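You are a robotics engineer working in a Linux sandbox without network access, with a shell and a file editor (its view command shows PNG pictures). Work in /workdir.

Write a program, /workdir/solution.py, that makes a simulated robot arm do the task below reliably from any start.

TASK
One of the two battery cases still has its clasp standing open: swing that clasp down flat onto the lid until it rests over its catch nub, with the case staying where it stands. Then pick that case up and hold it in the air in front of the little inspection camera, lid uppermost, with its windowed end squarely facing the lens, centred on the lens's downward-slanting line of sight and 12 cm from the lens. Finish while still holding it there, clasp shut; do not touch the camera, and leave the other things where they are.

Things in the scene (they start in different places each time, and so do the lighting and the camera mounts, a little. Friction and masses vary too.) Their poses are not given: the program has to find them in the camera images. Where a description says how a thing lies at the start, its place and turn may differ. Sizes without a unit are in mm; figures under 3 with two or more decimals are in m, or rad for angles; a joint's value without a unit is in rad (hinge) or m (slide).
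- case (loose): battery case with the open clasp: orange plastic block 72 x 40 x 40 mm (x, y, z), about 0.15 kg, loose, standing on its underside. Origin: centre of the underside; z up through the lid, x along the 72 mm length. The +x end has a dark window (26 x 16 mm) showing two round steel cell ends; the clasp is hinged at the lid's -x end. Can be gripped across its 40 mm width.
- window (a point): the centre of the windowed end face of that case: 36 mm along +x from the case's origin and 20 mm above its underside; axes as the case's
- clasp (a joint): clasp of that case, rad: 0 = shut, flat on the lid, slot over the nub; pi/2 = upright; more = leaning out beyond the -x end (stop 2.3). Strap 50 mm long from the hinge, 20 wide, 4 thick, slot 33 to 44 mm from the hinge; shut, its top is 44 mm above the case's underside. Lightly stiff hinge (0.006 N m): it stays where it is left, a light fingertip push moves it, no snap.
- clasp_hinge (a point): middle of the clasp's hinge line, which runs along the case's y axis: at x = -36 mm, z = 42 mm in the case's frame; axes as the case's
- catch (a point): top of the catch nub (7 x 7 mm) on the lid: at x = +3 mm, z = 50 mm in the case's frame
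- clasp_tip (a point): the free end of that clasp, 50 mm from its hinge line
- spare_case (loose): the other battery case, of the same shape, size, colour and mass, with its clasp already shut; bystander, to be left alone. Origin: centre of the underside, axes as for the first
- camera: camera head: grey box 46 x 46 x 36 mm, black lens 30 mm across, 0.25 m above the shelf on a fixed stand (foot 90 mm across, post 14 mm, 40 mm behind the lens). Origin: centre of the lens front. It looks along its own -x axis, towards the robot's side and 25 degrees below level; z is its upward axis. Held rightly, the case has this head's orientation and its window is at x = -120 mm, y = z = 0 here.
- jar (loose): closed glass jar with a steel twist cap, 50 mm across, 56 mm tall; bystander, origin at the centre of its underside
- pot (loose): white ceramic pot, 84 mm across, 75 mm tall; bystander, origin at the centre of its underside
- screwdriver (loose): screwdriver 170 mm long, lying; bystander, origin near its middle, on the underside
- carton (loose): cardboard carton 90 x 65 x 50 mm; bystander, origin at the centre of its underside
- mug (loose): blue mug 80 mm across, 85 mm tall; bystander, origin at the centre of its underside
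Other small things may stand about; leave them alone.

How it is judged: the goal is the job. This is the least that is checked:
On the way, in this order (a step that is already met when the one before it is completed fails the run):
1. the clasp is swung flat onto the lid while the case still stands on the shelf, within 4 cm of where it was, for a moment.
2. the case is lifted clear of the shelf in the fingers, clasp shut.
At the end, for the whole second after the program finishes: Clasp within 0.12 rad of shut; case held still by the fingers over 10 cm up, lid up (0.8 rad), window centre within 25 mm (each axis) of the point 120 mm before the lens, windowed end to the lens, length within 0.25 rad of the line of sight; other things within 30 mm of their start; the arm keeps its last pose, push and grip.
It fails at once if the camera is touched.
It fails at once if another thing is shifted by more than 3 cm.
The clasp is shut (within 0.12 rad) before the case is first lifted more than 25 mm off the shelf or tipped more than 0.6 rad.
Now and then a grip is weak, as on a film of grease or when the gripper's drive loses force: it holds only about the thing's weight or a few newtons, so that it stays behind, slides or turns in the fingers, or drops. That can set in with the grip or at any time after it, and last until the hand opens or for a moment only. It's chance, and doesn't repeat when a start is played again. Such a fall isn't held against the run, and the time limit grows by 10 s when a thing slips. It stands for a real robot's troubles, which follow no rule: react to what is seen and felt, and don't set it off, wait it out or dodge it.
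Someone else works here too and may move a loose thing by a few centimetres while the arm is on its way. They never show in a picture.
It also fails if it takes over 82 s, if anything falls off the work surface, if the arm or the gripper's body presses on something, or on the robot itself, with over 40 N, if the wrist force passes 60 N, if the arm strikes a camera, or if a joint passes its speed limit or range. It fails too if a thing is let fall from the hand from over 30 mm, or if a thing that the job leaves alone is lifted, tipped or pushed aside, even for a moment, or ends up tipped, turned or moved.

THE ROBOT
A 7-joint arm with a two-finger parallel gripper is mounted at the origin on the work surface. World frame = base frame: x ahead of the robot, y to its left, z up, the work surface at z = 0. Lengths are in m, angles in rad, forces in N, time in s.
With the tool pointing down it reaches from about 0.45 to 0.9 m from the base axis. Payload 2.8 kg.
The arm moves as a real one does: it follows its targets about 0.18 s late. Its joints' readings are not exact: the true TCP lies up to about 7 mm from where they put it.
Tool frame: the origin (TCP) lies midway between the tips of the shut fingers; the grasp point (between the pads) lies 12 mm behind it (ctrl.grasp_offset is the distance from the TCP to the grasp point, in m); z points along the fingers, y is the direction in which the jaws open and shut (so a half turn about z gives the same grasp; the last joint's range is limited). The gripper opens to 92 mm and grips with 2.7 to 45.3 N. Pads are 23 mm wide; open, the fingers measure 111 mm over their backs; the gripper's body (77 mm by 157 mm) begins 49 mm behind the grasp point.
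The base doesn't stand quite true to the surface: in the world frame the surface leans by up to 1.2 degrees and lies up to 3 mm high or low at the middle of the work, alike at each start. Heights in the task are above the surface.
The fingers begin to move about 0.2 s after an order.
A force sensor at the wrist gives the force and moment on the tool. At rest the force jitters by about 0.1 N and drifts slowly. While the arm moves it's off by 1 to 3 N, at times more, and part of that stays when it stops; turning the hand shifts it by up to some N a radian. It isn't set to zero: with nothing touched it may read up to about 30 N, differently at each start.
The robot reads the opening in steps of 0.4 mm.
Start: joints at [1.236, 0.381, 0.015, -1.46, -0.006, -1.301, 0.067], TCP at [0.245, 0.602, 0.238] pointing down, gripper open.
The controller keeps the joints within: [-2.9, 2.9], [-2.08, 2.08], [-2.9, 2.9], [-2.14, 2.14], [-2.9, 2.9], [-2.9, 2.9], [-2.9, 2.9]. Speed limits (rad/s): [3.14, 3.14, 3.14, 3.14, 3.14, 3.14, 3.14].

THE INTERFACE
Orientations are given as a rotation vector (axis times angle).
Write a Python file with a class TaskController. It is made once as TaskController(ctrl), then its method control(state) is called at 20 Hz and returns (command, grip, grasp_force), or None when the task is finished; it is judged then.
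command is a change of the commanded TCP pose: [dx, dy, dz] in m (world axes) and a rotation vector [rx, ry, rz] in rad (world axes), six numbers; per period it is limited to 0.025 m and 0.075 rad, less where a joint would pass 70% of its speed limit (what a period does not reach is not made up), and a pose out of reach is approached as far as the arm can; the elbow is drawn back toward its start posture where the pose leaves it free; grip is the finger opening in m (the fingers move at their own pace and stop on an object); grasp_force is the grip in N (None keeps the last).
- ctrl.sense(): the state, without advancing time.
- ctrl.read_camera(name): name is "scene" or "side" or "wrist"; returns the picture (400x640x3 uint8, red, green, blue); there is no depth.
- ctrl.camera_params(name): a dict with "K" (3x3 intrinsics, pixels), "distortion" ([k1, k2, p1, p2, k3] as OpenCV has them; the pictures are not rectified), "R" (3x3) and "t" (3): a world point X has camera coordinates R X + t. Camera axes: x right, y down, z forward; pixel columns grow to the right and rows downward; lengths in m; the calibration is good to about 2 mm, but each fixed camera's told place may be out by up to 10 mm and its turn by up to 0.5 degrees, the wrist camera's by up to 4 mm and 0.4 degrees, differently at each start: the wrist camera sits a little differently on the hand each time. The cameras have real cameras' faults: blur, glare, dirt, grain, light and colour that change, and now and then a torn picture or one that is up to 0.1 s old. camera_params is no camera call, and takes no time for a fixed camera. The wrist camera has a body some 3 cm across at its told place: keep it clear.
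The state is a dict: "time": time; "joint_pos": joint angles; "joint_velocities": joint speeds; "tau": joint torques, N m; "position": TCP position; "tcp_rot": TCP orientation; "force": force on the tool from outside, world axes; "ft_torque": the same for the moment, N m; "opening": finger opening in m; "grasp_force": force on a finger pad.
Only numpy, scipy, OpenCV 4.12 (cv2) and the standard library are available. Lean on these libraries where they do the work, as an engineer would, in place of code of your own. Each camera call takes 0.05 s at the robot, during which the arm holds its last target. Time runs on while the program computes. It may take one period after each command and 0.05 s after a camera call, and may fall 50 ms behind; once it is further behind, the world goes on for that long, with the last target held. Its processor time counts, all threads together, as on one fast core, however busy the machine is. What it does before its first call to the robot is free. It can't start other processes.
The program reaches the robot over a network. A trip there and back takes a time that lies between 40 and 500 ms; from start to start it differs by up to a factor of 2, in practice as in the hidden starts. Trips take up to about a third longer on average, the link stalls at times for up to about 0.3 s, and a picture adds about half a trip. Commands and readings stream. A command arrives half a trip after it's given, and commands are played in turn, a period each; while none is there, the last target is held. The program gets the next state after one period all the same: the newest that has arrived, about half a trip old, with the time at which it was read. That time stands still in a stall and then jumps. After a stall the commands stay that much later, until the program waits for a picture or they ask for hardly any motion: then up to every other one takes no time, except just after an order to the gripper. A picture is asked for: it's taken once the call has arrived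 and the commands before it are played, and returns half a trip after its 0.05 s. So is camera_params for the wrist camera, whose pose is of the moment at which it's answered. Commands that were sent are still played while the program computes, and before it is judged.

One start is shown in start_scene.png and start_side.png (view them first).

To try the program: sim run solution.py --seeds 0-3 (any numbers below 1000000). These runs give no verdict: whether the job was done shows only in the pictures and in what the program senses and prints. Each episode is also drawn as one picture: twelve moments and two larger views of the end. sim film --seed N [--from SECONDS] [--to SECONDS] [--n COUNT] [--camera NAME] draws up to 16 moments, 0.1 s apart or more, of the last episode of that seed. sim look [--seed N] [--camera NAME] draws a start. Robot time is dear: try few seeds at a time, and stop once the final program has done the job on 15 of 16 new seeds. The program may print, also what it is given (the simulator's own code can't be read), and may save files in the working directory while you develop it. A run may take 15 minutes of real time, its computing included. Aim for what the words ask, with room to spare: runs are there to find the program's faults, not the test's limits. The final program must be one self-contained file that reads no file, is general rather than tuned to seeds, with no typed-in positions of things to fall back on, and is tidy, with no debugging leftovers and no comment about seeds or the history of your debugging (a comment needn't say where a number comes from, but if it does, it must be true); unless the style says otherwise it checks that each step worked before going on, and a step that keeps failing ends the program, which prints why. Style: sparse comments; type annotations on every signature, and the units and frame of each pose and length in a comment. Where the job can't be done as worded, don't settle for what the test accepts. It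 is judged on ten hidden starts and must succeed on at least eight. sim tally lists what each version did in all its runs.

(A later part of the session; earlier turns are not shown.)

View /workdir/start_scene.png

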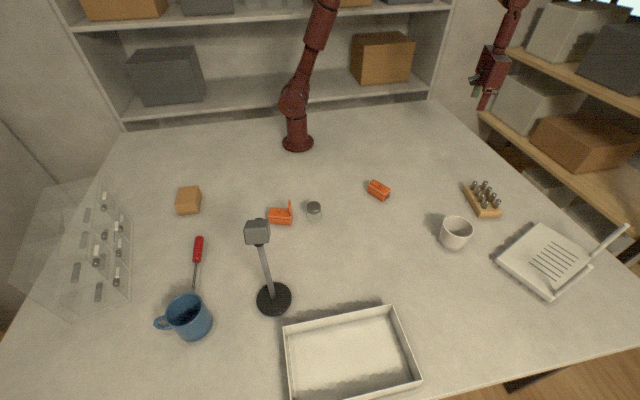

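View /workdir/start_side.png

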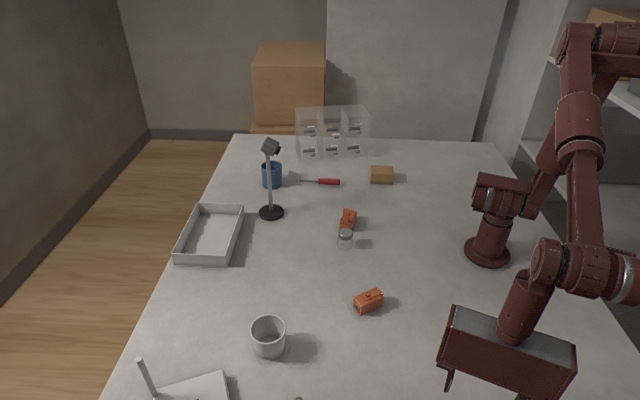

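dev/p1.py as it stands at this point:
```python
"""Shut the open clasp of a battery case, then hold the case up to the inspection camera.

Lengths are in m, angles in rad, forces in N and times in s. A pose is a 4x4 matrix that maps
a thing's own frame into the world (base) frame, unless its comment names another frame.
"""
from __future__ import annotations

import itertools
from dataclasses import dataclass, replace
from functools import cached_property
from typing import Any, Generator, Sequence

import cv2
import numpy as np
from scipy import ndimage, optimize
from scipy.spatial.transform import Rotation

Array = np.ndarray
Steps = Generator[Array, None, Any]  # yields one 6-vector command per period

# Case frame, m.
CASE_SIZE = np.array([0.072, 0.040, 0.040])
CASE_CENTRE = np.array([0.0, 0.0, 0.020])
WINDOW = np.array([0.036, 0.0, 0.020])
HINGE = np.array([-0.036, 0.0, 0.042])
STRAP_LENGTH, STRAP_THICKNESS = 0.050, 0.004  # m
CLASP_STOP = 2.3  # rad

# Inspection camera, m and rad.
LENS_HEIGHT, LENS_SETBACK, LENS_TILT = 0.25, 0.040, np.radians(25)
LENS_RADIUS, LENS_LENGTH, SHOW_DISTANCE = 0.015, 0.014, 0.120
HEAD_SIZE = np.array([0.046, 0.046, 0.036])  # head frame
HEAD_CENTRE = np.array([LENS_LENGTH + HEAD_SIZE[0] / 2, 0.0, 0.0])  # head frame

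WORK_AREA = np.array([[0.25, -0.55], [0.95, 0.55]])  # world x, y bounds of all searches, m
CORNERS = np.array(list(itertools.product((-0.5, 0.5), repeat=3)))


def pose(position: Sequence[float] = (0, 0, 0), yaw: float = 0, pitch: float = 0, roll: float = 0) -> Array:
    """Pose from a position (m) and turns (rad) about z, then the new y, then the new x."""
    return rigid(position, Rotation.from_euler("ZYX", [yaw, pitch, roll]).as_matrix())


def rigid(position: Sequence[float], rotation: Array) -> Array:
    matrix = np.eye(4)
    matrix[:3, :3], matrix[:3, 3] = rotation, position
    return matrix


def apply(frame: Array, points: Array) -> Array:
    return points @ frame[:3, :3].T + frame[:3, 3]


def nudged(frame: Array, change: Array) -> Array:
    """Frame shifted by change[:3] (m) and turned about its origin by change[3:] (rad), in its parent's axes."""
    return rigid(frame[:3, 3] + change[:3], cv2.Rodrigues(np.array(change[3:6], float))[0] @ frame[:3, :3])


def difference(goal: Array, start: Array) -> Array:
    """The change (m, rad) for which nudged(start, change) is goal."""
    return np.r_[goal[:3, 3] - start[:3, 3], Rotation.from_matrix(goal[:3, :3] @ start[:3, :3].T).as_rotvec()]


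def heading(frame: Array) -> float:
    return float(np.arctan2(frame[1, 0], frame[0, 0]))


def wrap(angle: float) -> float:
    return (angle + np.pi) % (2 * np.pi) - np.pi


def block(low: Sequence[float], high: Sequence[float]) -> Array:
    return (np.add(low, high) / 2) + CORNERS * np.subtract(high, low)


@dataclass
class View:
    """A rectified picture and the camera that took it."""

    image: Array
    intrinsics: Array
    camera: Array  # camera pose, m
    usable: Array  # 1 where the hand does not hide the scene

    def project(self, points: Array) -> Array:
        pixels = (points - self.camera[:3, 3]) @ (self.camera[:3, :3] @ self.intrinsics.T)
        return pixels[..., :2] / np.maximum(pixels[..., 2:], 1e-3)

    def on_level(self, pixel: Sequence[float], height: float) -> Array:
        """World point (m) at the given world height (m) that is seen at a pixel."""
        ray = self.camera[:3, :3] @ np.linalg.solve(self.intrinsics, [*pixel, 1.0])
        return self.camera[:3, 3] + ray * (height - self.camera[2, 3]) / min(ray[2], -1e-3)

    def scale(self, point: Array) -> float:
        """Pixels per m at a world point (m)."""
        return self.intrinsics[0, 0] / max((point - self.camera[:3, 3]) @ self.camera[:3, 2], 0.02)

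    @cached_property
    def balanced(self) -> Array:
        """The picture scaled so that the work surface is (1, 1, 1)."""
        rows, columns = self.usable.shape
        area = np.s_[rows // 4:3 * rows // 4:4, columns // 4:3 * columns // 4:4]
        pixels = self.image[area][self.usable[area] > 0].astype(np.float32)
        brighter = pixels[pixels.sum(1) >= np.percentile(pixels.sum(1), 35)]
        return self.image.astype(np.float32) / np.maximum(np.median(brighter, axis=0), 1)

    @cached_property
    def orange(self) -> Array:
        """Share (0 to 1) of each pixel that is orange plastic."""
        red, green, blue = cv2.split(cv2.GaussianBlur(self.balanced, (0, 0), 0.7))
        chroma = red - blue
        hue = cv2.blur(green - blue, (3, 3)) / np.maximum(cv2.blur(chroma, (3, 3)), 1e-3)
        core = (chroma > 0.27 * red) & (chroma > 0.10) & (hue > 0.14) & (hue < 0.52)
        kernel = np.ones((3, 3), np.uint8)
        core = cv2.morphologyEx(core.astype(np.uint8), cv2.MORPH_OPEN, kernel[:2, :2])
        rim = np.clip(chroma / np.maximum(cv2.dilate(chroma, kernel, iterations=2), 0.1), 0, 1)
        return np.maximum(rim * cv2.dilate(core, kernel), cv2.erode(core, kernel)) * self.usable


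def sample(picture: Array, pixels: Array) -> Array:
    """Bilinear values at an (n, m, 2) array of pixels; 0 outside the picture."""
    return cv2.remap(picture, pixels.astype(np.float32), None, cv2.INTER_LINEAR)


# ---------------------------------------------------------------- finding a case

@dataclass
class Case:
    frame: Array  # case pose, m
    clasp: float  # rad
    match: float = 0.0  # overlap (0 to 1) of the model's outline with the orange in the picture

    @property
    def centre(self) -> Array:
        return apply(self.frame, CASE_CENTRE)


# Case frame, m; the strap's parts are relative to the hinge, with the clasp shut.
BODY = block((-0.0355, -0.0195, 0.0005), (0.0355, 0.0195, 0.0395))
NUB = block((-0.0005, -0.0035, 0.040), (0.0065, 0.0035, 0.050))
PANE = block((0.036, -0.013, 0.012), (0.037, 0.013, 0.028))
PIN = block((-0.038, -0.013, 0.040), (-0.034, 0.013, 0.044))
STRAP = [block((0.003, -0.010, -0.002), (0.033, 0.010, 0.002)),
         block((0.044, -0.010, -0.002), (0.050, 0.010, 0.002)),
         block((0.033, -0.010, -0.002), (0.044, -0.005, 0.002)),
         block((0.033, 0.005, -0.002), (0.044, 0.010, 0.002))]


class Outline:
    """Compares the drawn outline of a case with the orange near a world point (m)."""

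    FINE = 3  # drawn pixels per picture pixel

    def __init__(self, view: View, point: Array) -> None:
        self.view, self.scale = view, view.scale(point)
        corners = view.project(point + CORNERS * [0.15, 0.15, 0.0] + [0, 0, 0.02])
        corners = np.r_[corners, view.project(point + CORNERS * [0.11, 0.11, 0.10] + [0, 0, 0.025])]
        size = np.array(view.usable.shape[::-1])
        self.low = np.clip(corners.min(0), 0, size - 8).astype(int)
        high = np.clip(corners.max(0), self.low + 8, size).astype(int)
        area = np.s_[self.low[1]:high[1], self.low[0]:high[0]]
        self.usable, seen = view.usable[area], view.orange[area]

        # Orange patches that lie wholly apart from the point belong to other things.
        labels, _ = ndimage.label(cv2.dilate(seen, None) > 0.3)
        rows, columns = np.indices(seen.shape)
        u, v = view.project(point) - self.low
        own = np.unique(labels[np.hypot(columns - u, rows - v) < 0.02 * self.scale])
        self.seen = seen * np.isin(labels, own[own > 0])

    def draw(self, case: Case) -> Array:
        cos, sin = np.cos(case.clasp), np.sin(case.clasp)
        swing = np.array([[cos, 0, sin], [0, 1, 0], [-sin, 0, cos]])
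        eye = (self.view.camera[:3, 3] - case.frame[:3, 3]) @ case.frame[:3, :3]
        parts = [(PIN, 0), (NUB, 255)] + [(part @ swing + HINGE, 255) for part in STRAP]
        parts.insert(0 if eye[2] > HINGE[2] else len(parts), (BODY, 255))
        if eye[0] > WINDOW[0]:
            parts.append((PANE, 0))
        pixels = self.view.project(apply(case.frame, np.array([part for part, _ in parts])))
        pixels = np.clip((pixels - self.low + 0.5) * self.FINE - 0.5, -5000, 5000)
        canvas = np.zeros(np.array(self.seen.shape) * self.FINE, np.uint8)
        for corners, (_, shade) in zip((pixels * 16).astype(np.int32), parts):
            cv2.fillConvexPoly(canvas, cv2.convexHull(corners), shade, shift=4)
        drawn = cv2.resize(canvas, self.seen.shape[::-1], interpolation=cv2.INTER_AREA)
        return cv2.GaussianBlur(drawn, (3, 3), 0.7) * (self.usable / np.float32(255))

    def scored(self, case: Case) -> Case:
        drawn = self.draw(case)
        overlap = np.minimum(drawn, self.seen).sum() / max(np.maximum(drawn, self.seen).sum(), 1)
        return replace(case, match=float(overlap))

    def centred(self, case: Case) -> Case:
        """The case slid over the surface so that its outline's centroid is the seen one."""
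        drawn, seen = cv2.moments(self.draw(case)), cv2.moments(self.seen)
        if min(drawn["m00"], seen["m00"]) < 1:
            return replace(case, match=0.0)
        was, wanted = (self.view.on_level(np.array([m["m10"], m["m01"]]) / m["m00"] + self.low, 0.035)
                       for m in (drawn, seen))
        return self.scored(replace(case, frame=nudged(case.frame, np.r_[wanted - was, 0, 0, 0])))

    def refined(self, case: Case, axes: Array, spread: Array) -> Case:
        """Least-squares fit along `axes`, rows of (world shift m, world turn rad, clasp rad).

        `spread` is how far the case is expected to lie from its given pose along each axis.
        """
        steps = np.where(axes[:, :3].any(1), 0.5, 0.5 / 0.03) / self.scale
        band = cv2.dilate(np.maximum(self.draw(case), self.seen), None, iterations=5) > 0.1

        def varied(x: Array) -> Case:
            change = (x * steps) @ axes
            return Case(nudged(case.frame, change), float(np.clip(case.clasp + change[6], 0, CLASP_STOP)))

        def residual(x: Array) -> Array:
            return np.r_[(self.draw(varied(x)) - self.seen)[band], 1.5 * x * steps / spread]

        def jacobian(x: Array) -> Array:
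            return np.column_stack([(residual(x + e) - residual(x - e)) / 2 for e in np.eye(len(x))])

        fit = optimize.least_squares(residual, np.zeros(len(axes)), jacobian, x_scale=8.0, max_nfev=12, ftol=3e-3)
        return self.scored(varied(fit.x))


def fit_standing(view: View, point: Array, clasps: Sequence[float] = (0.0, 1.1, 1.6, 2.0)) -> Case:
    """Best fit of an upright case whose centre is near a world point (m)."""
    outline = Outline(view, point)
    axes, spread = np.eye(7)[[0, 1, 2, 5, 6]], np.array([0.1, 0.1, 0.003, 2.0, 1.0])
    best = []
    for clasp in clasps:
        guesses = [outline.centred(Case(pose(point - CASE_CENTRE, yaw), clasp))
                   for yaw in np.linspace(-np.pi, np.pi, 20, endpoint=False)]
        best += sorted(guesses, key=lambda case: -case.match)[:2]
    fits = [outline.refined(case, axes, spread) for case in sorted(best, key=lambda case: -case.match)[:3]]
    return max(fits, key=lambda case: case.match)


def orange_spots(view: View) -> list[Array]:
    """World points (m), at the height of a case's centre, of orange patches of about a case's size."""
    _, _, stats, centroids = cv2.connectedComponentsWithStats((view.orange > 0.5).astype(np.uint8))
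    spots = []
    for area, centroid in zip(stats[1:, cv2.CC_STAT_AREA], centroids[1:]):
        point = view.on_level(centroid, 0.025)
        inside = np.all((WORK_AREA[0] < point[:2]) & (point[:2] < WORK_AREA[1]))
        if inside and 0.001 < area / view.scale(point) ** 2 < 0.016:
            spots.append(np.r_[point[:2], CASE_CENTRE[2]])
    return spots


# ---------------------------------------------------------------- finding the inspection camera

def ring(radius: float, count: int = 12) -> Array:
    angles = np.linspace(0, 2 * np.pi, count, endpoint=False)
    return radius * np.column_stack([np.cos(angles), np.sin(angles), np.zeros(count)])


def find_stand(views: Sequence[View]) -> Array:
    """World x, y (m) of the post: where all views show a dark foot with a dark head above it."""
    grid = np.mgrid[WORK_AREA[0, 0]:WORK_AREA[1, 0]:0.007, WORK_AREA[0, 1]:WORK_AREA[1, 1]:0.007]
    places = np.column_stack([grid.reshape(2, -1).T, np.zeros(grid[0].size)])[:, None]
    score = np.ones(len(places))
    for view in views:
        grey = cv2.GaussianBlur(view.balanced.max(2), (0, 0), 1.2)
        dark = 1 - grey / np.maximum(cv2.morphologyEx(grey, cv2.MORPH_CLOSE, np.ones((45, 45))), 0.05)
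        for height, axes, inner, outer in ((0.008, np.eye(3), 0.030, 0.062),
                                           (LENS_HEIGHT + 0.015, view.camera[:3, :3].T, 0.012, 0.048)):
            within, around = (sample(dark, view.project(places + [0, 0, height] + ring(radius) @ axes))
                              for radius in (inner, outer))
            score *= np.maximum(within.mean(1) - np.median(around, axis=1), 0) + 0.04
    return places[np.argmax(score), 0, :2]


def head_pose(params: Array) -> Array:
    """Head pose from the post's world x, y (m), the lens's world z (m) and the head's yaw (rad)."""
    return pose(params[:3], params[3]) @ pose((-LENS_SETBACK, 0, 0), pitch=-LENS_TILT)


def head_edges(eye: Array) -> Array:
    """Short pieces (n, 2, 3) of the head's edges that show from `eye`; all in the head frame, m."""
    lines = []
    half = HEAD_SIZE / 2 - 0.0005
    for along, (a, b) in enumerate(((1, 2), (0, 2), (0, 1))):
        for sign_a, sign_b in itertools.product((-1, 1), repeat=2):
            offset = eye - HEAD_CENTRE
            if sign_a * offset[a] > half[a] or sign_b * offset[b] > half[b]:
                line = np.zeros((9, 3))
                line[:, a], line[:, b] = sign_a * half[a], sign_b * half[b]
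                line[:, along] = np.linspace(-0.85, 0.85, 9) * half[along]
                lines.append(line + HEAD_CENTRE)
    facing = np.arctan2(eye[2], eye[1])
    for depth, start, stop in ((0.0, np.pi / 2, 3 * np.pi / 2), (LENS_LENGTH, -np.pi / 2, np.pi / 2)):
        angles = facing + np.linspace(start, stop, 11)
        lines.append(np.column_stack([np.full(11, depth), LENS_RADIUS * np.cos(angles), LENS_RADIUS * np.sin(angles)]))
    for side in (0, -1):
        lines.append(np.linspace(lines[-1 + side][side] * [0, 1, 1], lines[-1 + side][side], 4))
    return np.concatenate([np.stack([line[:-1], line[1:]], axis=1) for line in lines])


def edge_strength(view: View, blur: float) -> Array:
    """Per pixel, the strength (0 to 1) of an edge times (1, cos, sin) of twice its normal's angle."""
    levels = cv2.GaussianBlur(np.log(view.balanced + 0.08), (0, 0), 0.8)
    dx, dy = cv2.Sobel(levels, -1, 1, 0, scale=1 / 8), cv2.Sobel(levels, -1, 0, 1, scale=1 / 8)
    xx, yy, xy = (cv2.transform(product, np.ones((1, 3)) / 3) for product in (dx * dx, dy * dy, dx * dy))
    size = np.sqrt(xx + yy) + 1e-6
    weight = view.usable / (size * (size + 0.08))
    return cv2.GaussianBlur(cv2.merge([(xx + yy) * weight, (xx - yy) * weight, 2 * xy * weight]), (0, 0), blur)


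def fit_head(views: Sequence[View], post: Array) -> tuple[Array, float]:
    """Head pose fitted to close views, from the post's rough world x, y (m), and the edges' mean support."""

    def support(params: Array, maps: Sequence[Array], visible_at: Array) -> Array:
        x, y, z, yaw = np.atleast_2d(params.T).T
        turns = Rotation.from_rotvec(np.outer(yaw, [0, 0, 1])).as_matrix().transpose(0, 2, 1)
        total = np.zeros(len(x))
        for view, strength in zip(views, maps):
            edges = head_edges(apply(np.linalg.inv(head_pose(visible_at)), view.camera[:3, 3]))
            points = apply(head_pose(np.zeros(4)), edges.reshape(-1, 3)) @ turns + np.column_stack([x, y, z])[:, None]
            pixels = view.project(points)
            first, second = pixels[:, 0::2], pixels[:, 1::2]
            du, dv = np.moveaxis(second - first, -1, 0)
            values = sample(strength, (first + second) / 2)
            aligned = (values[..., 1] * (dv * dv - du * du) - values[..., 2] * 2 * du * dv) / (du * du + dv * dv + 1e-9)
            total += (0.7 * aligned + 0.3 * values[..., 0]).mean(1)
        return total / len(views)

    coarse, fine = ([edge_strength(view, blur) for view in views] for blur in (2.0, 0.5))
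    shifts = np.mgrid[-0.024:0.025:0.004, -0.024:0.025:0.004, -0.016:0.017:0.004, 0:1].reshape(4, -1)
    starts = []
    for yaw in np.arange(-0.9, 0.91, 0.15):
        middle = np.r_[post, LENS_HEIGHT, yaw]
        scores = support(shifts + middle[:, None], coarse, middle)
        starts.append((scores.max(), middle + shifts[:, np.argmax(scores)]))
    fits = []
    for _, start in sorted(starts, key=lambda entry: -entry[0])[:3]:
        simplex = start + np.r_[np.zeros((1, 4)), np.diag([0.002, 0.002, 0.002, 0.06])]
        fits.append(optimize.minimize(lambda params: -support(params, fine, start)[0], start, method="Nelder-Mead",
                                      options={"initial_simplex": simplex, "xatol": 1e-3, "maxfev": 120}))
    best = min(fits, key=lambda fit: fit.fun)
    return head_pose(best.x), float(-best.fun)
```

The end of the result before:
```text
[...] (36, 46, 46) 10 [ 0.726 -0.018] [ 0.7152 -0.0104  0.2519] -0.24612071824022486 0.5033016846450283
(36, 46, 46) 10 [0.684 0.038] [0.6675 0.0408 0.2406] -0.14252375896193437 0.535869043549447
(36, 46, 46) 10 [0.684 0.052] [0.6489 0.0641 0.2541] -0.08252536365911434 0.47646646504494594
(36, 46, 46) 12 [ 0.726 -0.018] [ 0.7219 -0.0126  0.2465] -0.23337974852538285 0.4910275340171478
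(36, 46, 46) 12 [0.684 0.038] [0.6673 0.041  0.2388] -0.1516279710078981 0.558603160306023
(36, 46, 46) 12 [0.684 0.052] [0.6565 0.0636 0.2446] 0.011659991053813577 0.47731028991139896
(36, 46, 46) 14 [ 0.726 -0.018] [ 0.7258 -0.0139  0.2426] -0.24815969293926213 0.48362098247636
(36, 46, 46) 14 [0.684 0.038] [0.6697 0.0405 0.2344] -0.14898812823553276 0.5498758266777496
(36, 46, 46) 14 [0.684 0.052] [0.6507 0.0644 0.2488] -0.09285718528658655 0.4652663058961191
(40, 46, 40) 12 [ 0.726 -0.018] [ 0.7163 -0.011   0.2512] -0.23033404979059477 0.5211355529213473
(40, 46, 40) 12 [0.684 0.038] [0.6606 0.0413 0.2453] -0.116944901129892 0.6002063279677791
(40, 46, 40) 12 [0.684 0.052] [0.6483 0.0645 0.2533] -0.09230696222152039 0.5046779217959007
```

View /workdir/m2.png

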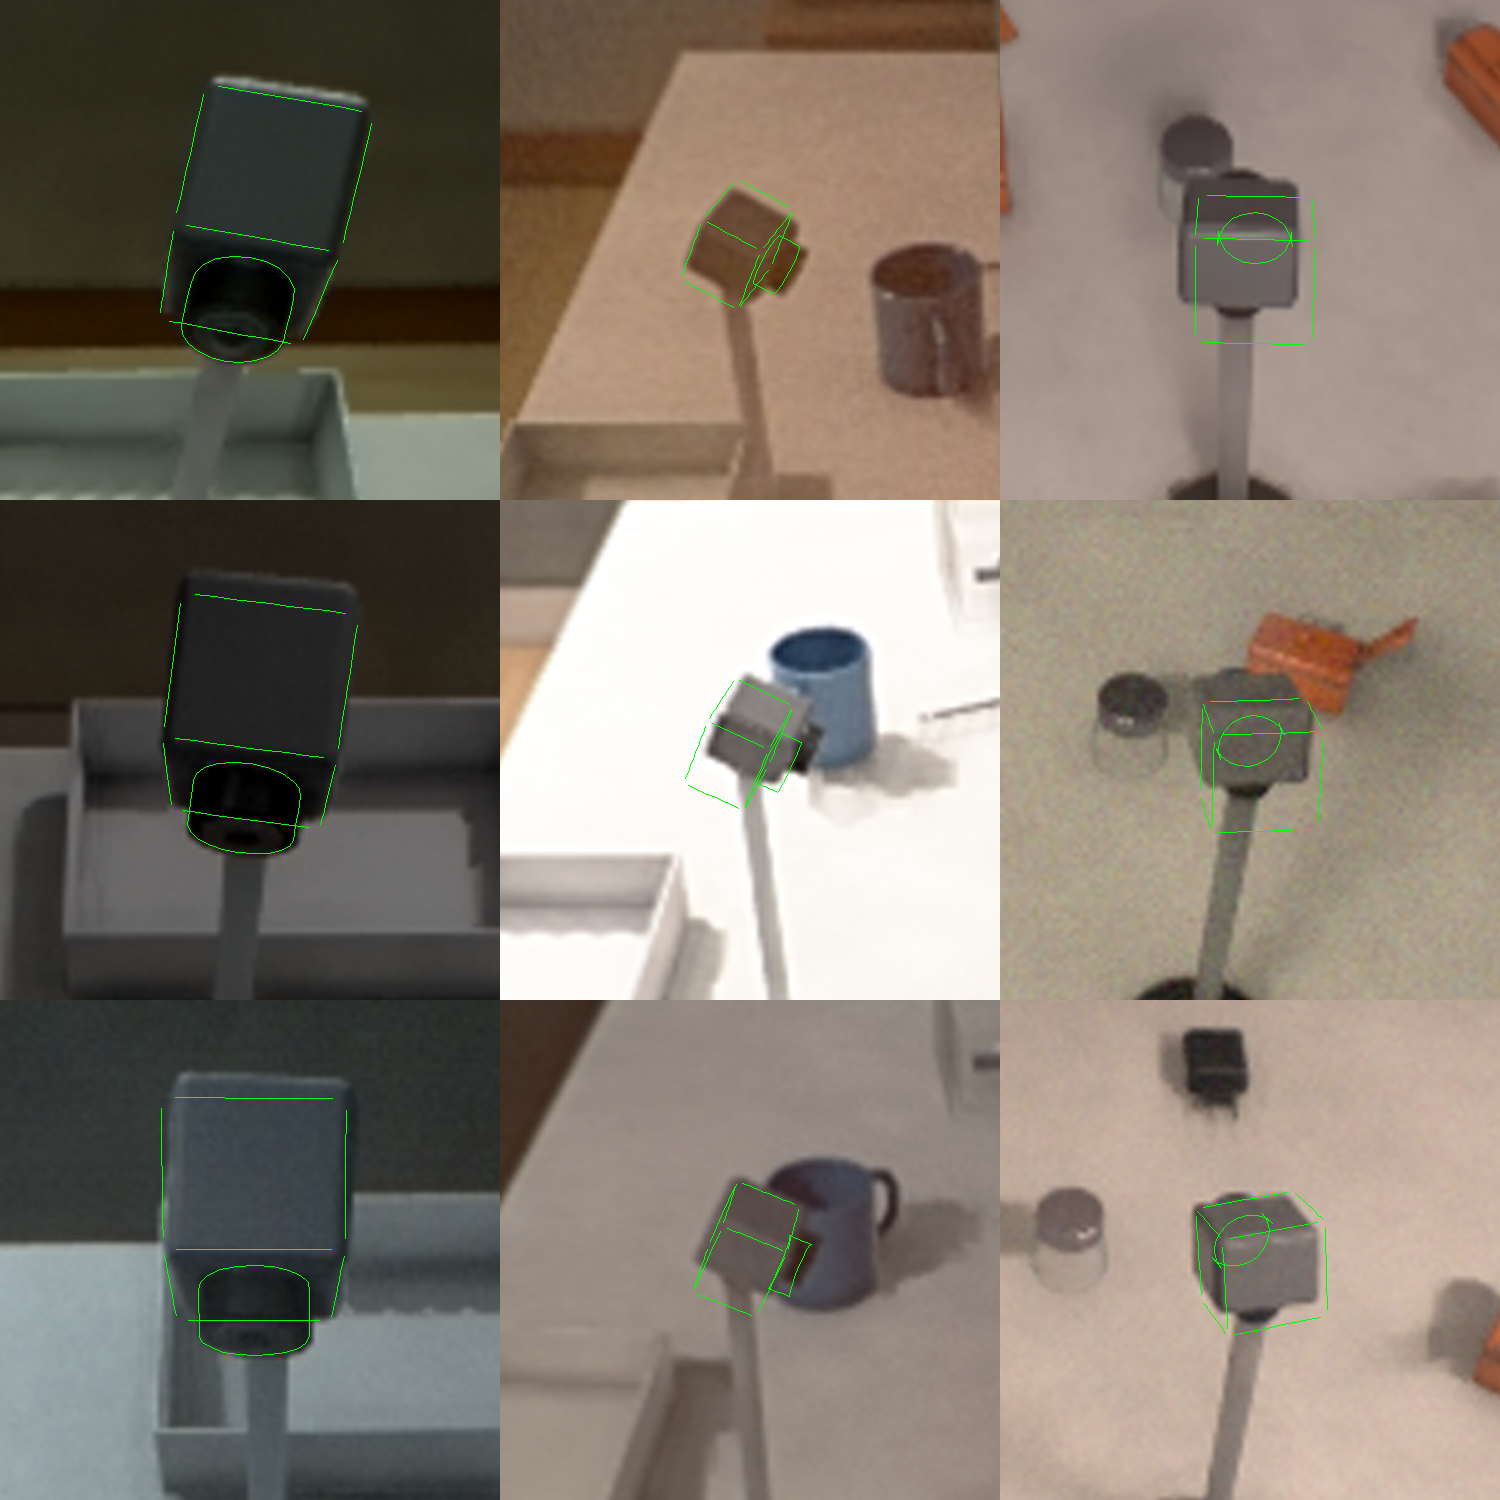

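```bash
cd /workdir; python3 - <<'E'
s=open('dev/p1.py').read()
s=s.replace('''    half = HEAD_SIZE / 2 - 0.0005
    for along, (a, b) in enumerate(((1, 2), (0, 2), (0, 1))):
        for sign_a, sign_b in itertools.product((-1, 1), repeat=2):
            offset = eye - HEAD_CENTRE
            if sign_a * offset[a] > half[a] or sign_b * offset[b] > half[b]:
                line = np.zeros((9, 3))
                line[:, a], line[:, b] = sign_a * half[a], sign_b * half[b]
                line[:, along] = np.linspace(-0.85, 0.85, 9) * half[along]
                lines.append(line + HEAD_CENTRE)
''','''    half = HEAD_SIZE / 2 - HEAD_ROUNDING
    for along, across in enumerate(([1, 2], [0, 2], [0, 1])):
        for signs in np.array(list(itertools.product((-1, 1), repeat=2))):
            towards_eye = signs * (eye - HEAD_CENTRE)[across] - half[across]
            if towards_eye.max() > 0:
                normal = np.ones(2) if towards_eye.min() > 0 else np.abs(towards_eye[::-1])
                line = np.zeros((9, 3))
                line[:, across] = signs * (half[across] + HEAD_ROUNDING * normal / np.linalg.norm(normal))
                line[:, along] = np.linspace(-1, 1, 9) * half[along]
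                lines.append(line + HEAD_CENTRE)
''')
s=s.replace("HEAD_SIZE = np.array([0.046, 0.046, 0.036])  # head frame","HEAD_SIZE, HEAD_ROUNDING = np.array([0.046, 0.046, 0.036]), 0.003  # head frame")
s=s.replace("FINE = 3 ","FINE = 2 ")
s=s.replace("np.mgrid[-0.024:0.025:0.004, -0.024:0.025:0.004, -0.016:0.017:0.004, 0:1]","np.mgrid[-0.035:0.036:0.005, -0.025:0.026:0.005, -0.012:0.013:0.006, 0:1]").replace("np.arange(-0.9, 0.91, 0.15)","np.arange(-0.8, 0.81, 0.2)")
open('dev/p1.py','w').write(s)
E
cat > dev/t3.py <<'E'
import sys;sys.path.insert(0,'dev')
from p1 import *
import pickle,glob,time,cProfile
np.set_printoptions(precision=2, suppress=True,linewidth=150)
def mk(n,im,p):
    u=np.ones(im.shape[:2],np.float32)
    if n=='wrist':u[250:]=0
    return View(cv2.undistort(im,p['K'],p['distortion']),p['K'],np.linalg.inv(rigid(p['t'],p['R'])),u)
VV=[[mk(x[0],x[2],x[3]) for x in pickle.load(open(f,'rb'))[0]] for f in sorted(glob.glob('data/c_*'))]
for V in VV:
  for i in (0,1,3,7):
    v=V[i];o=[]
    for p in orange_spots(v):
        s=Outline(v,p);h,w=s.seen.shape;b=v.balanced[s.low[1]:s.low[1]+h,s.low[0]:s.low[0]+w][s.seen>0.9]
        if len(b):r,g,bl=np.median(b,0);o.append('(%.2f %.2f) h%.2f s%.2f a%.4f'%(p[0],p[1],(g-bl)/(r-bl),(r-bl)/r,s.seen.sum()/s.scale**2))
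    print(i,' | '.join(o))
v=VV[0][9];cProfile.run('fit_standing(v,orange_spots(v)[0])',sort='tottime')
E
OMP_NUM_THREADS=1 OPENBLAS_NUM_THREADS=1 python3 dev/t3.py | head -36
```

```text
0 (0.33 -0.15) h0.41 s0.70 a0.0052 | (0.50 0.53) h0.53 s0.39 a0.0042 | (0.37 -0.34) h0.52 s0.40 a0.0078 | (0.48 0.21) h0.32 s0.62 a0.0038 | (0.47 -0.14) h0.33 s0.59 a0.0033
1 (0.71 -0.36) h0.36 s0.45 a0.0015 | (0.38 -0.33) h0.41 s0.44 a0.0062 | (0.48 -0.12) h0.29 s0.57 a0.0041 | (0.33 -0.11) h0.37 s0.61 a0.0046 | (0.49 0.23) h0.30 s0.58 a0.0042
3 (0.48 -0.13) h0.32 s0.67 a0.0047 | (0.48 0.21) h0.31 s0.67 a0.0039 | (0.35 -0.14) h0.42 s0.69 a0.0036 | (0.32 0.20) h0.20 s0.56 a0.0011
7 (0.48 0.22) h0.35 s0.70 a0.0033 | (0.48 -0.13) h0.31 s0.76 a0.0066 | (0.35 -0.12) h0.43 s0.81 a0.0049
0 (0.34 -0.15) h0.38 s0.70 a0.0059 | (0.53 0.53) h0.50 s0.39 a0.0037 | (0.44 0.18) h0.28 s0.58 a0.0038 | (0.34 -0.35) h0.45 s0.41 a0.0019 | (0.46 -0.15) h0.35 s0.67 a0.0071
1 (0.31 -0.33) h0.51 s0.44 a0.0047 | (0.46 -0.13) h0.26 s0.53 a0.0037 | (0.33 -0.11) h0.40 s0.61 a0.0046 | (0.43 0.19) h0.27 s0.51 a0.0038
3 (0.50 0.55) h0.47 s0.54 a0.0053 | (0.46 -0.14) h0.29 s0.77 a0.0042 | (0.44 0.19) h0.29 s0.76 a0.0051 | (0.35 -0.13) h0.41 s0.79 a0.0030 | (0.32 -0.39) h0.51 s0.54 a0.0029
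7 (0.46 -0.14) h0.31 s0.78 a0.0034 | (0.44 0.17) h0.29 s0.84 a0.0080 | (0.45 0.27) h0.30 s0.88 a0.0048 | (0.34 -0.14) h0.36 s0.81 a0.0058 | (0.34 -0.38) h0.50 s0.47 a0.0014 | (0.31 -0.33) h0.47 s0.76 a0.0010
0 (0.35 -0.15) h0.38 s0.69 a0.0052 | (0.53 0.52) h0.51 s0.34 a0.0049 | (0.60 0.29) h0.35 s0.58 a0.0032 | (0.52 -0.23) h0.37 s0.63 a0.0032
1 (0.30 -0.32) h0.51 s0.41 a0.0010 | (0.51 -0.22) h0.36 s0.59 a0.0039 | (0.32 -0.11) h0.38 s0.62 a0.0047 | (0.60 0.30) h0.45 s0.60 a0.0051 | (0.30 0.22) h0.20 s0.33 a0.0023
3 (0.59 0.30) h0.31 s0.56 a0.0053 | (0.49 0.52) h0.46 s0.40 a0.0075 | (0.51 -0.23) h0.37 s0.67 a0.0050 | (0.35 -0.13) h0.35 s0.73 a0.0036
7 (0.60 0.29) h0.33 s0.60 a0.0041 | (0.51 0.54) h0.49 s0.33 a0.0073 | (0.51 -0.19) h0.35 s0.70 a0.0011
         40361 function calls (40304 primitive calls) in 0.283 seconds

   Ordered by: internal time

   ncalls  tottime  percall  cumtime  percall filename:lineno(function)
      160    0.051    0.000    0.051    0.000 {moments}
      381    0.037    0.000    0.095    0.000 p1.py:171(draw)
      382    0.021    0.000    0.021    0.000 {GaussianBlur}
        1    0.020    0.020    0.020    0.020 {split}
        1    0.016    0.016    0.017    0.017 p1.py:98(balanced)
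      298    0.012    0.000    0.012    0.000 {Rodrigues}
     2767    0.008    0.000    0.008    0.000 {fillConvexPoly}
      215    0.007    0.000    0.086    0.000 p1.py:213(residual)
      299    0.007    0.000    0.010    0.000 _index_tricks_impl.py:344(__getitem__)
     3093    0.006    0.000    0.006    0.000 {built-in method numpy.array}
      384    0.006    0.000    0.006    0.000 p1.py:85(project)
     2767    0.005    0.000    0.005    0.000 {convexHull}
      792    0.004    0.000    0.004    0.000 {built-in method numpy.zeros}
       17    0.004    0.000    0.006    0.000 _decomp_svd.py:16(svd)
      381    0.004    0.000    0.004    0.000 {resize}
      298    0.004    0.000    0.021    0.000 p1.py:54(nudged)
      381    0.004    0.000    0.004    0.000 p1.py:50(apply)
       80    0.004    0.000    0.006    0.000 p1.py:39(pose)
      602    0.003    0.000    0.003    0.000 _methods.py:98(_clip)
Traceback (most recent call last):
  File "/workdir/dev/t3.py", line 17, in <module>
    v=VV[0][9];cProfile.run('fit_standing(v,orange_spots(v)[0])',sort='tottime')
               ~~~~~~~~~~~~^^^^^^^^^^^^^^^^^^^^^^^^^^^^^^^^^^^^^^^^^^^^^^^^^^^^^
BrokenPipeError: [Errno 32] Broken pipe
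```

```bash
cd /workdir; python3 - <<'E'
s=open('dev/p1.py').read()
s=s.replace('''        self.seen = seen * np.isin(labels, own[own > 0])
''','''        self.seen = seen * np.isin(labels, own[own > 0])
        self.seen_centroid = self.centroid(self.seen)

    def centroid(self, shape: Array) -> Array:
        """World point (m), at about lid height, under the middle of a drawn or seen shape."""
        columns, rows = shape.sum(0) + 1e-6, shape.sum(1) + 1e-6
        pixel = [np.arange(len(sums)) @ sums / sums.sum() for sums in (columns, rows)]
        return self.view.on_level(pixel + self.low, 0.035)
''')
a=s.index('        drawn, seen = cv2.moments');b=s.index('    def refined')
s=s[:a]+'''        shift = self.seen_centroid - self.centroid(self.draw(case))
        return self.scored(replace(case, frame=nudged(case.frame, np.r_[shift, 0, 0, 0])))

'''+s[b:]
a=s.index('def orange_spots');b=s.index('# ---------------------------------------------------------------- finding the insp')
s=s[:a]+'''def orange_spots(view: View) -> list[Array]:
    """World points (m), at the height of a case's centre, of orange patches of about a case's size."""
    count, labels, stats, centroids = cv2.connectedComponentsWithStats((view.orange > 0.5).astype(np.uint8))
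    spots = []
    for label in range(1, count):
        point = view.on_level(centroids[label], 0.025)
        inside = np.all((WORK_AREA[0] < point[:2]) & (point[:2] < WORK_AREA[1]))
        if inside and 0.0012 < stats[label, cv2.CC_STAT_AREA] / view.scale(point) ** 2 < 0.016:
            red, green, blue = np.median(view.balanced[labels == label], axis=0)
            if (green - blue) / (red - blue) < (red - blue) / red:  # cardboard and wood are paler and yellower
                spots.append(np.r_[point[:2], CASE_CENTRE[2]])
    return spots


'''+s[b:]
open('dev/p1.py','w').write(s)
E
cat > dev/p2.py <<'E'


# ---------------------------------------------------------------- the arm

PERIOD = 0.05  # s
SHOULDER = np.array([0.0, 0.0, 0.2106])  # world, m
WRIST = np.array([0.0, 0.0, -0.2954])  # tool frame, m
MIN_REACH = 0.478  # shoulder to wrist, m; any nearer and the elbow meets its limit
TWIST_LIMIT = 2.75  # usable range of the last joint, rad
STAND_MARGIN = 0.03  # m

# Boxes (low corner, high corner) around fingers, body, wrist camera, neck and wrist; tool frame, m.
HAND = np.array([[(-0.012, -0.056, -0.061), (0.012, 0.056, 0.0)],
                 [(-0.039, -0.079, -0.150), (0.039, 0.079, -0.061)],
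                 [(0.035, -0.032, -0.170), (0.088, 0.015, -0.125)],
                 [(-0.035, -0.035, -0.250), (0.035, 0.035, -0.150)],
                 [(-0.060, -0.060, -0.340), (0.060, 0.060, -0.250)]])


class Failure(Exception):
    """A step of the job cannot be done."""


def tool_pose(position: Sequence[float], yaw: float, lift: float = 0.0) -> Array:
    """Tool at a position (m), pointing down, its x axis at `yaw` and raised by `lift` (rad)."""
    return pose(position, yaw, -lift, np.pi)


def reach(tool: Array) -> float:
    return float(np.linalg.norm(apply(tool, WRIST) - SHOULDER))


def leaned(tool: Array) -> Array:
    """The tool pose, leaned outward about the TCP as far as the elbow needs."""
    for _ in range(3):
        shortfall = MIN_REACH - reach(tool)
        if shortfall > 0:
            axis = np.cross([0, 0, 1], apply(tool, WRIST))
            tool = nudged(tool, np.r_[0, 0, 0, axis / np.linalg.norm(axis) * shortfall / -WRIST[2]])
    return tool


def raised(frame: Array, height: float) -> Array:
    return nudged(frame, np.array([0, 0, height, 0, 0, 0.0]))


class Arm:
    """Motions as generators of commands; `tool` is the measured and `target` the commanded TCP pose."""

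    def __init__(self, ctrl: Any) -> None:
        self.ctrl = ctrl
        self.state = ctrl.sense()
        self.target = self.tool
        self.opening, self.grip_force = 0.09, 20.0  # m, N
        self.post: Array | None = None  # world x, y of the inspection camera's post, m
        self.lenses = {name: ctrl.camera_params(name) for name in ("scene", "side", "wrist")}
        self.mounts = {name: np.linalg.inv(rigid(lens["t"], lens["R"])) for name, lens in self.lenses.items()}
        self.mounts["wrist"] = np.linalg.inv(self.tool) @ self.mounts["wrist"]  # tool frame

    @property
    def tool(self) -> Array:
        return rigid(self.state["position"], Rotation.from_rotvec(self.state["tcp_rot"]).as_matrix())

    def picture(self, name: str) -> View:
        """Takes a picture; for the wrist camera the arm must be at rest."""
        lens = self.lenses[name]
        image = cv2.undistort(self.ctrl.read_camera(name), lens["K"], lens["distortion"])
        self.state = self.ctrl.sense()
        view = View(image, lens["K"], self.mounts[name], np.ones(image.shape[:2], np.float32))
        if name == "wrist":
            inner = self.state["opening"] / 2
            fingers = [block((-0.014, side * (inner + 0.001), -0.061), (0.014, side * (inner + 0.016), 0.002))
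                       for side in (-1, 1)]
            for part in fingers:
                cv2.fillConvexPoly(view.usable, cv2.convexHull(view.project(part).astype(np.int32)), 0)
            view.usable[int(view.project(np.array([0.014, 0.0, -0.052]))[1]):] = 0
            view.camera = self.tool @ view.camera
        return view

    def clearance(self, tool: Array) -> float:
        """Least gap (m) between the hand at a pose and the inspection camera or its post."""
        heights = np.r_[np.arange(0.02, LENS_HEIGHT, 0.03), LENS_HEIGHT + 0.012]
        radii = np.r_[np.full(len(heights) - 1, 0.012), 0.046]
        balls = (np.column_stack([np.tile(self.post, (len(heights), 1)), heights]) - tool[:3, 3]) @ tool[:3, :3]
        outside = balls[:, None] - np.clip(balls[:, None], HAND[:, 0], HAND[:, 1])
        return float((np.linalg.norm(outside, axis=2) - radii[:, None]).min())

    def twist(self, goal: Array) -> tuple[float, float]:
        """The turn about the vertical (rad) that leads to `goal`, and the last joint's angle (rad) there."""
        now, then = apply(self.target, WRIST), apply(leaned(goal), WRIST)
        unturned = self.state["joint_pos"][6] + np.arctan2(then[1], then[0]) - np.arctan2(now[1], now[0])
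        turn = wrap(heading(goal) - heading(self.target))
        if abs(unturned - turn) > np.pi:
            turn -= np.copysign(2 * np.pi, turn)
        return turn, unturned - turn

    def route(self, goal: Array) -> list[Array]:
        """Closely spaced poses to `goal`, bowed away from the stand as far as is needed."""
        turn, _ = self.twist(goal)
        change = difference(nudged(goal, np.r_[0, 0, 0, 0, 0, -turn]), self.target)
        ends = min(self.clearance(self.target), self.clearance(leaned(goal)))
        if self.clearance(leaned(goal)) < STAND_MARGIN / 3:
            raise Failure("the hand would come too near the inspection camera")
        middle = self.target[:2, 3] + change[:2] / 2
        aside = np.r_[middle - self.post, 0] / np.linalg.norm(middle - self.post)
        back = -np.r_[self.post, 0] / np.linalg.norm(self.post)
        for bow, away in itertools.product(np.arange(0, 0.17, 0.04), (back, aside)):
            path = [leaned(nudged(nudged(self.target, change * s),
                                  np.r_[away * bow * np.sqrt(4 * s * (1 - s)), 0, 0, turn * s]))
                    for s in (1 - np.cos(np.linspace(0, np.pi, 25))) / 2]
            if min(map(self.clearance, path)) > min(STAND_MARGIN, ends - 0.002):
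                return path
        raise Failure("there is no clear way past the inspection camera")

    def send(self, goal: Array) -> Steps:
        command = difference(goal, self.target)
        self.target = goal
        yield command

    def wait(self, duration: float) -> Steps:
        for _ in range(round(duration / PERIOD)):
            yield np.zeros(6)

    def follow(self, path: Sequence[Array], speed: float, turn_rate: float = 1.2) -> Steps:
        """Streams a path with eased ends; `speed` (m/s) and `turn_rate` (rad/s) are its top rates."""
        path = [self.target, *path]
        legs = [difference(b, a) for a, b in zip(path, path[1:])]
        marks = np.r_[0, np.cumsum([max(np.linalg.norm(leg[:3]) / speed, np.linalg.norm(leg[3:]) / turn_rate, 1e-6)
                                    for leg in legs])]
        count = int(np.ceil((marks[-1] + 0.4) / PERIOD))
        rates = np.minimum(np.minimum(np.arange(count), np.arange(count)[::-1]) + 0.5, 0.4 / PERIOD)
        for place in np.interp(np.cumsum(rates) / rates.sum() * marks[-1], marks, np.arange(len(path))):
            index = min(int(place), len(legs) - 1)
            yield from self.send(nudged(path[index], legs[index] * (place - index)))

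    def settle(self) -> Steps:
        """Waits for the arm to come to rest; returns whether it rests at its target."""
        started = self.state["time"]
        while True:
            error = difference(self.target, self.tool)
            there = np.linalg.norm(error[:3]) < 0.0025 and np.linalg.norm(error[3:]) < 0.012
            slow = np.abs(self.state["joint_velocities"][3:]).max() < 0.03
            waited = self.state["time"] - started
            if there and slow and waited > 0.15 or waited > (1.5 if slow else 3.0):
                return there
            yield np.zeros(6)

    def move(self, goal: Array, speed: float = 0.33, turn_rate: float = 1.2) -> Steps:
        """A move through free space. What the controller leaves out near a limit is made up."""
        for _ in range(3):
            yield from self.follow(self.route(goal), speed, turn_rate)
            if (yield from self.settle()):
                return
            self.target = self.tool
        raise Failure(f"the arm does not reach {goal[:3, 3].round(3)}")

    def feel_down(self, depth: float, speed: float, lead: float, limit: float) -> Steps:
        """Lowers the tool by `depth` (m) at most; returns its world height (m) at a contact of `limit` (N), or None.

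        The target runs no more than `lead` (m) ahead of the newest reading, which bounds the push.
        """
        start, top, unloaded = self.target, self.state["position"][2], self.state["force"][2]
        sent, arrival = 0.0, None
        while self.state["force"][2] - unloaded < limit:
            sunk = top - self.state["position"][2]
            sent = max(sent, min(sent + speed * PERIOD, sunk + lead, depth))
            if arrival is None and sent >= depth:
                arrival = self.state["time"]
            if arrival is not None and (sunk > depth - 0.001 or self.state["time"] > arrival + 1.5):
                return None
            lead += 0.0005 * PERIOD
            yield from self.send(leaned(raised(start, -sent)))
        return float(self.state["position"][2])

    def fingers(self, opening: float, force: float = 20.0) -> Steps:
        """Orders an opening (m) and waits until the fingers have got there or have stopped on something."""
        self.opening, self.grip_force = opening, force
        began = changed = self.state["time"]
        first = last = self.state["opening"]
        while abs(last - opening) > 0.002 and self.state["time"] - began < 3.0:
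            yield np.zeros(6)
            if abs(self.state["opening"] - last) > 0.0005:
                last, changed = self.state["opening"], self.state["time"]
            if last != first and self.state["time"] - changed > 0.25:
                return


# ---------------------------------------------------------------- the job

GOOD_MATCH = 0.85  # least outline overlap for a case in a close view
OPEN_CLASP = 0.9  # rad; a clasp that is seen above this is surely open
TIP_HALF = 0.007  # half the thickness of the shut fingertips, m
PRESS_RADIUS = 0.026  # hinge to the fingertips' leading edge, m
GRASP_HEIGHT = 0.027  # grasp point in the case frame, m
GRASP_OPENING, GRASP_FORCE = 0.070, 35.0  # m, N
LOOK_HEIGHT, CARRY_HEIGHT = 0.12, 0.14  # world height of the TCP, m
ATTEMPTS = 4


class TaskController:
    def __init__(self, ctrl: Any) -> None:
        cv2.setNumThreads(1)
        self.arm = Arm(ctrl)
        self.grasp_offset = ctrl.grasp_offset  # m
        self.shown = np.eye(4)  # the case's pose in front of the lens
        self.shelf = 0.0  # world height of the surface under the case as the fingers find it, m
        self.steps = self.job()

    def control(self, state: dict[str, Any]) -> tuple[Array, float, float] | None:
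        self.arm.state = state
        try:
            return next(self.steps), self.arm.opening, self.arm.grip_force
        except StopIteration:
            return None
        except Failure as failure:
            self.report(f"giving up: {failure}")
            return None

    def report(self, text: str) -> None:
        print(f"{self.arm.state['time']:5.1f} s  {text}")

    def job(self) -> Steps:
        views = [self.arm.picture("scene"), self.arm.picture("side")]
        self.arm.post = find_stand(views)
        candidates = self.candidates(views)
        yield from self.measure_head()
        case = yield from self.find_open_case(candidates)
        case = yield from self.shut_clasp(case)
        for _ in range(ATTEMPTS):
            case = yield from self.inspect(case, along=True, height=0.09)
            grip = self.plan_grip(case)
            if abs(self.arm.twist(case.frame @ grip)[1]) > TWIST_LIMIT:
                case = yield from self.turn_case(case)
                continue
            held = yield from self.pick(case, grip)
            if held is not None and (yield from self.show(held)):
                self.report("done: the case is held in front of the lens, clasp shut")
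                return
        raise Failure("the case would not stay in the fingers")

    def candidates(self, views: Sequence[View]) -> list[Case]:
        """Things that look like a case, the likeliest to have an open clasp first."""
        groups: list[list[Case]] = []
        for view in views:
            for spot in orange_spots(view):
                case = fit_standing(view, spot, clasps=(0.0, 1.9), quick=True)
                near = [group for group in groups if np.linalg.norm(group[0].centre - case.centre) < 0.035]
                near[0].append(case) if near else groups.append([case])
        best = [max(group, key=lambda case: case.match) for group in groups]
        return sorted(best, key=lambda case: -case.match - 0.06 * (case.clasp > OPEN_CLASP))

    def measure_head(self) -> Steps:
        """Looks at the inspection camera from both sides and works out where the case belongs."""
        arm, views = self.arm, []
        for back, side, height in ((0.145, 0.10, 0.27), (0.145, -0.10, 0.27), (0.13, 0.0, 0.31)):
            bearing = np.arctan2(arm.post[1], arm.post[0])
            yield from arm.move(pose(np.r_[arm.post, 0], bearing) @ tool_pose((-back, side, height), 0, 0.45))
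            views.append(arm.picture("wrist"))
            if len(views) > 1:
                head, support = fit_head(views, arm.post)
                self.report(f"lens at {head[:3, 3].round(3)}, yaw {heading(head):.2f}, edge support {support:.2f}")
                if support > 0.3:
                    arm.post = head[:2, 3] + LENS_SETBACK * head[:2, 0] / np.cos(LENS_TILT)
                    self.shown = head @ pose(np.array([-SHOW_DISTANCE, 0, 0]) - WINDOW)
                    return
        raise Failure("the inspection camera cannot be made out")

    def viewpoint(self, case: Case, along: bool, height: float) -> Array:
        """Tool pose over a case, at a world height (m), with its x axis along or across the case."""
        position = np.r_[case.centre[:2], height]
        turns = (0, np.pi) if along else (-np.pi / 2, np.pi / 2)
        options = [tool_pose(position, heading(case.frame) + turn) for turn in turns]

        def cost(tool: Array) -> float:
            twist = abs(self.arm.twist(tool)[1])
            preference = 0.1 * (tool is options[1]) if along else 0.01 * twist
            return preference + (twist > TWIST_LIMIT) + 2 * (self.arm.clearance(leaned(tool)) < STAND_MARGIN / 2)

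        return min(options, key=cost)

    def inspect(self, case: Case, along: bool, height: float) -> Steps:
        """Hovers over a case until it is seen where it is expected; returns it as it was last seen."""
        for _ in range(3):
            yield from self.arm.move(self.viewpoint(case, along, height))
            view = self.arm.picture("wrist")
            spot = min(orange_spots(view), key=lambda point: np.linalg.norm(point - case.centre), default=None)
            if spot is None or np.linalg.norm(spot - case.centre) > 0.1:
                return replace(case, match=0.0)
            seen = fit_standing(view, spot)
            if seen.clasp < OPEN_CLASP and abs(wrap(heading(seen.frame) - heading(case.frame))) > np.pi / 2:
                seen = Case(seen.frame @ pose(yaw=np.pi), 0.0, seen.match)
            self.report(f"case at {seen.frame[:3, 3].round(3)}, yaw {heading(seen.frame):.2f}, "
                        f"clasp {seen.clasp:.2f}, match {seen.match:.2f}")
            shift = np.linalg.norm((seen.centre - case.centre)[:2])
            skew = abs(np.sin(heading(seen.frame) - heading(case.frame)))
            case = seen
            if shift < 0.025 and skew < 0.35:
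                break
        return case

    def find_open_case(self, candidates: Sequence[Case]) -> Steps:
        for candidate in candidates:
            case = yield from self.inspect(candidate, along=False, height=LOOK_HEIGHT)
            if case.match > GOOD_MATCH and case.clasp > OPEN_CLASP:
                return case
        raise Failure("no case with an open clasp is to be seen")

    def shut_clasp(self, case: Case) -> Steps:
        """Swings the clasp over with the shut fingertips, presses it home and gauges it against the lid."""
        arm = self.arm
        yaw = heading(case.frame) + np.copysign(np.pi / 2, wrap(heading(arm.target) - heading(case.frame)))

        def fingertip(x: float, z: float) -> Array:
            """Tool pose with the fingertips' leading edge at x, z (m) from the hinge, in the case's axes."""
            return leaned(tool_pose(apply(case.frame, HINGE + [x - TIP_HALF, 0, z]), yaw))

        # Beyond upright the fingers carry the strap's tip along its arc; then their edge rides on its back.
        first = min(case.clasp + 0.1, CLASP_STOP)
        arc = [(STRAP_LENGTH * np.cos(angle) - 0.004, STRAP_LENGTH * np.sin(angle) - 0.015)
               for angle in np.linspace(max(first, np.pi / 2), np.pi / 2, 5)]
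        arc += [(radius * np.cos(angle), radius * np.sin(angle))
                for angle, radius in zip(np.linspace(1.4, 0.42, 7), np.linspace(0.034, PRESS_RADIUS + 0.002, 7))]
        x, z = arc[0][0] - 0.010, arc[0][1]
        arm.opening = 0.0
        yield from arm.move(fingertip(x, STRAP_LENGTH + 0.015))
        yield from arm.fingers(0.0)
        yield from arm.follow([fingertip(x, z)], 0.08)
        yield from arm.follow([fingertip(*point) for point in arc], 0.06)
        yield from arm.settle()
        on_strap = yield from arm.feel_down(0.022, 0.012, 0.003, 2.5)
        self.report(f"strap {on_strap}")
        yield from arm.wait(1.0)
        yield from arm.follow([fingertip(PRESS_RADIUS, 0.018), fingertip(0.069, 0.018), fingertip(0.069, 0.006)], 0.1)
        yield from arm.settle()
        on_lid = yield from arm.feel_down(0.018, 0.012, 0.003, 2.5)
        self.report(f"lid {on_lid}")
        self.shelf = on_lid - CASE_SIZE[2]
        arm.opening = GRASP_OPENING
        yield from arm.follow([raised(arm.target, 0.045)], 0.2)
        return replace(case, clasp=0.0)

    def plan_grip(self, case: Case, reverse: bool = False) -> Array:
        """Tool pose in the case frame, tilted as little as the arm's reach at pick and show allows."""
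        def grip(tilt: float) -> Array:
            return tool_pose((0, 0, GRASP_HEIGHT), np.pi * reverse, -tilt) @ pose((0, 0, self.grasp_offset))

        def cost(tilt: float) -> float:
            places = [case.frame] if reverse else [case.frame, self.shown]
            return abs(tilt) + 20 * sum(max(0.0, MIN_REACH + 0.003 - reach(place @ grip(tilt))) for place in places)

        return grip(min(np.linspace(-0.2, 0.3, 26), key=cost))

    def held_case(self, expected: Array) -> Case:
        """The case as it sits in the fingers; `expected` and the result are in the tool frame."""
        view = self.arm.picture("wrist")
        tool = self.arm.tool
        axes = np.zeros((4, 7))
        axes[:3, :3], axes[3, 3:6] = tool[:3, :3].T, tool[:3, 1]
        case = Case(tool @ expected, 0.0)
        outline = Outline(view, apply(case.frame, np.array([0.015, 0, 0.035])))
        case = outline.refined(case, axes, np.array([0.01, 0.002, 0.01, 0.2]))
        held = replace(case, frame=np.linalg.inv(tool) @ case.frame)
        self.report(f"held {difference(held.frame, expected).round(4)} match {held.match:.2f}")
        return held

    def pick(self, case: Case, grip: Array) -> Steps:
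        arm = self.arm
        goal = raised(case.frame, self.shelf - case.frame[2, 3]) @ grip
        yield from arm.fingers(GRASP_OPENING)
        yield from arm.move(raised(goal, 0.045))
        touched = yield from arm.feel_down(0.045, 0.06, 0.02, 8.0)
        yield from arm.settle()
        yield from arm.fingers(0.0, GRASP_FORCE)
        self.report(f"grip {touched} {arm.state['opening']:.4f} {arm.state['grasp_force']:.1f}")
        before = self.held_case(np.linalg.inv(arm.tool) @ raised(case.frame, self.shelf - case.frame[2, 3]))
        yield from arm.move(raised(goal, 0.018), 0.08)
        after = self.held_case(before.frame)
        return after

    def turn_case(self, case: Case) -> Steps:
        arm = self.arm
        turn = np.copysign(0.9, arm.twist(case.frame @ self.plan_grip(case))[1])
        grip = self.plan_grip(case, reverse=True)
        yield from self.pick(case, grip)
        turned = raised(case.frame, self.shelf - case.frame[2, 3]) @ pose(yaw=turn)
        yield from arm.move(raised(turned @ grip, 0.008), 0.1, 0.8)
        yield from arm.feel_down(0.014, 0.02, 0.004, 4.0)
        yield from arm.fingers(GRASP_OPENING)
        yield from arm.follow([raised(arm.target, 0.07)], 0.2)
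        return Case(turned, 0.0)

    def show(self, held: Case) -> Steps:
        arm = self.arm
        yield from arm.follow([leaned(raised(arm.target, CARRY_HEIGHT - arm.target[2, 3]))], 0.2)
        yield from arm.move(self.shown @ np.linalg.inv(held.frame), 0.2, 1.0)
        self.held_case(held.frame)
        yield from arm.wait(0.5)
        self.held_case(held.frame)
        return True
E
python3 - <<'E'
s=open('/workdir/dev/p1.py').read()
s=s.replace("clasps: Sequence[float] = (0.0, 1.1, 1.6, 2.0)) -> Case:","clasps: Sequence[float] = (0.0, 1.1, 1.6, 2.0), quick: bool = False) -> Case:").replace("key=lambda case: -case.match)[:3]]","key=lambda case: -case.match)[:1 if quick else 3]]")
open('/workdir/dev/p1.py','w').write(s)
E
cat > dev/trace.py <<'E'


import pickle as _pk, time as _tm
_Base = TaskController
class TaskController(_Base):
    def __init__(self, ctrl):
        self._views, self._log, self._rep = [], [], []
        super().__init__(ctrl)
        pic = self.arm.picture
        def picture(name):
            v = pic(name); self._views.append((name, self.arm.state, v.image, v.intrinsics, v.camera, v.usable.astype(np.uint8))); return v
        self.arm.picture = picture
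    def report(self, text):
        self._rep.append((self.arm.state['time'], text)); super().report(text)
    def control(self, state):
        out = None
        try:
            out = super().control(state)
            self._log.append((state, self.arm.target))
            if out is None:
                self.arm.picture('side'); self.arm.picture('scene')
        finally:
            if out is None or len(self._log) % 100 == 0:
                if not hasattr(self, '_name'):
                    self._name = '/workdir/data/r_%d.pkl' % (_tm.time() * 10 % 1e7); print(self._name)
                _pk.dump((self._views, self._log, self._rep, self.shown, self.arm.post), open(self._name, 'wb'))
        return out
E
cat > go.sh <<'E'
cd /workdir; cat dev/p1.py dev/p2.py > solution.py; cat solution.py dev/trace.py > traced.py; sim run traced.py --seeds $1
E
bash go.sh 5
```

```text
seed 5: ran (34.95 s, 0.99 s of it while the program computed)
  peaks (forces smoothed over 0.04 s; joint_speed as a share of its limit): {'wrist_N': 25.29, 'joint_speed': 0.44}
  printed:
      6.2 s  lens at [0.663 0.037 0.236], yaw -0.13, edge support 0.45
    /workdir/data/r_2181863.pkl
      8.9 s  case at [ 0.431  0.18  -0.001], yaw -2.21, clasp 2.12, match 0.93
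     14.9 s  strap 0.040432355213147926
     18.8 s  lid 0.03731602894142154
     22.1 s  case at [0.435 0.199 0.001], yaw -2.19, clasp 0.00, match 0.94
     25.7 s  grip None 0.0399 34.9
     26.0 s  held [ 0.0003  0.0005  0.0003 -0.      0.0208 -0.    ] match 0.71
     27.3 s  held [-0.0031  0.0005  0.0023 -0.     -0.0753 -0.    ] match 0.73
     32.0 s  held [-0.0022  0.0004  0.0005 -0.     -0.0442 -0.    ] match 0.91
     32.9 s  held [-0.0012  0.0003  0.0006 -0.     -0.0237  0.    ] match 0.91
     32.9 s  done: the case is held in front of the lens, clasp shut
seed 5 drawn, picture: /workdir/pics/film_5_5.png
1 run
```

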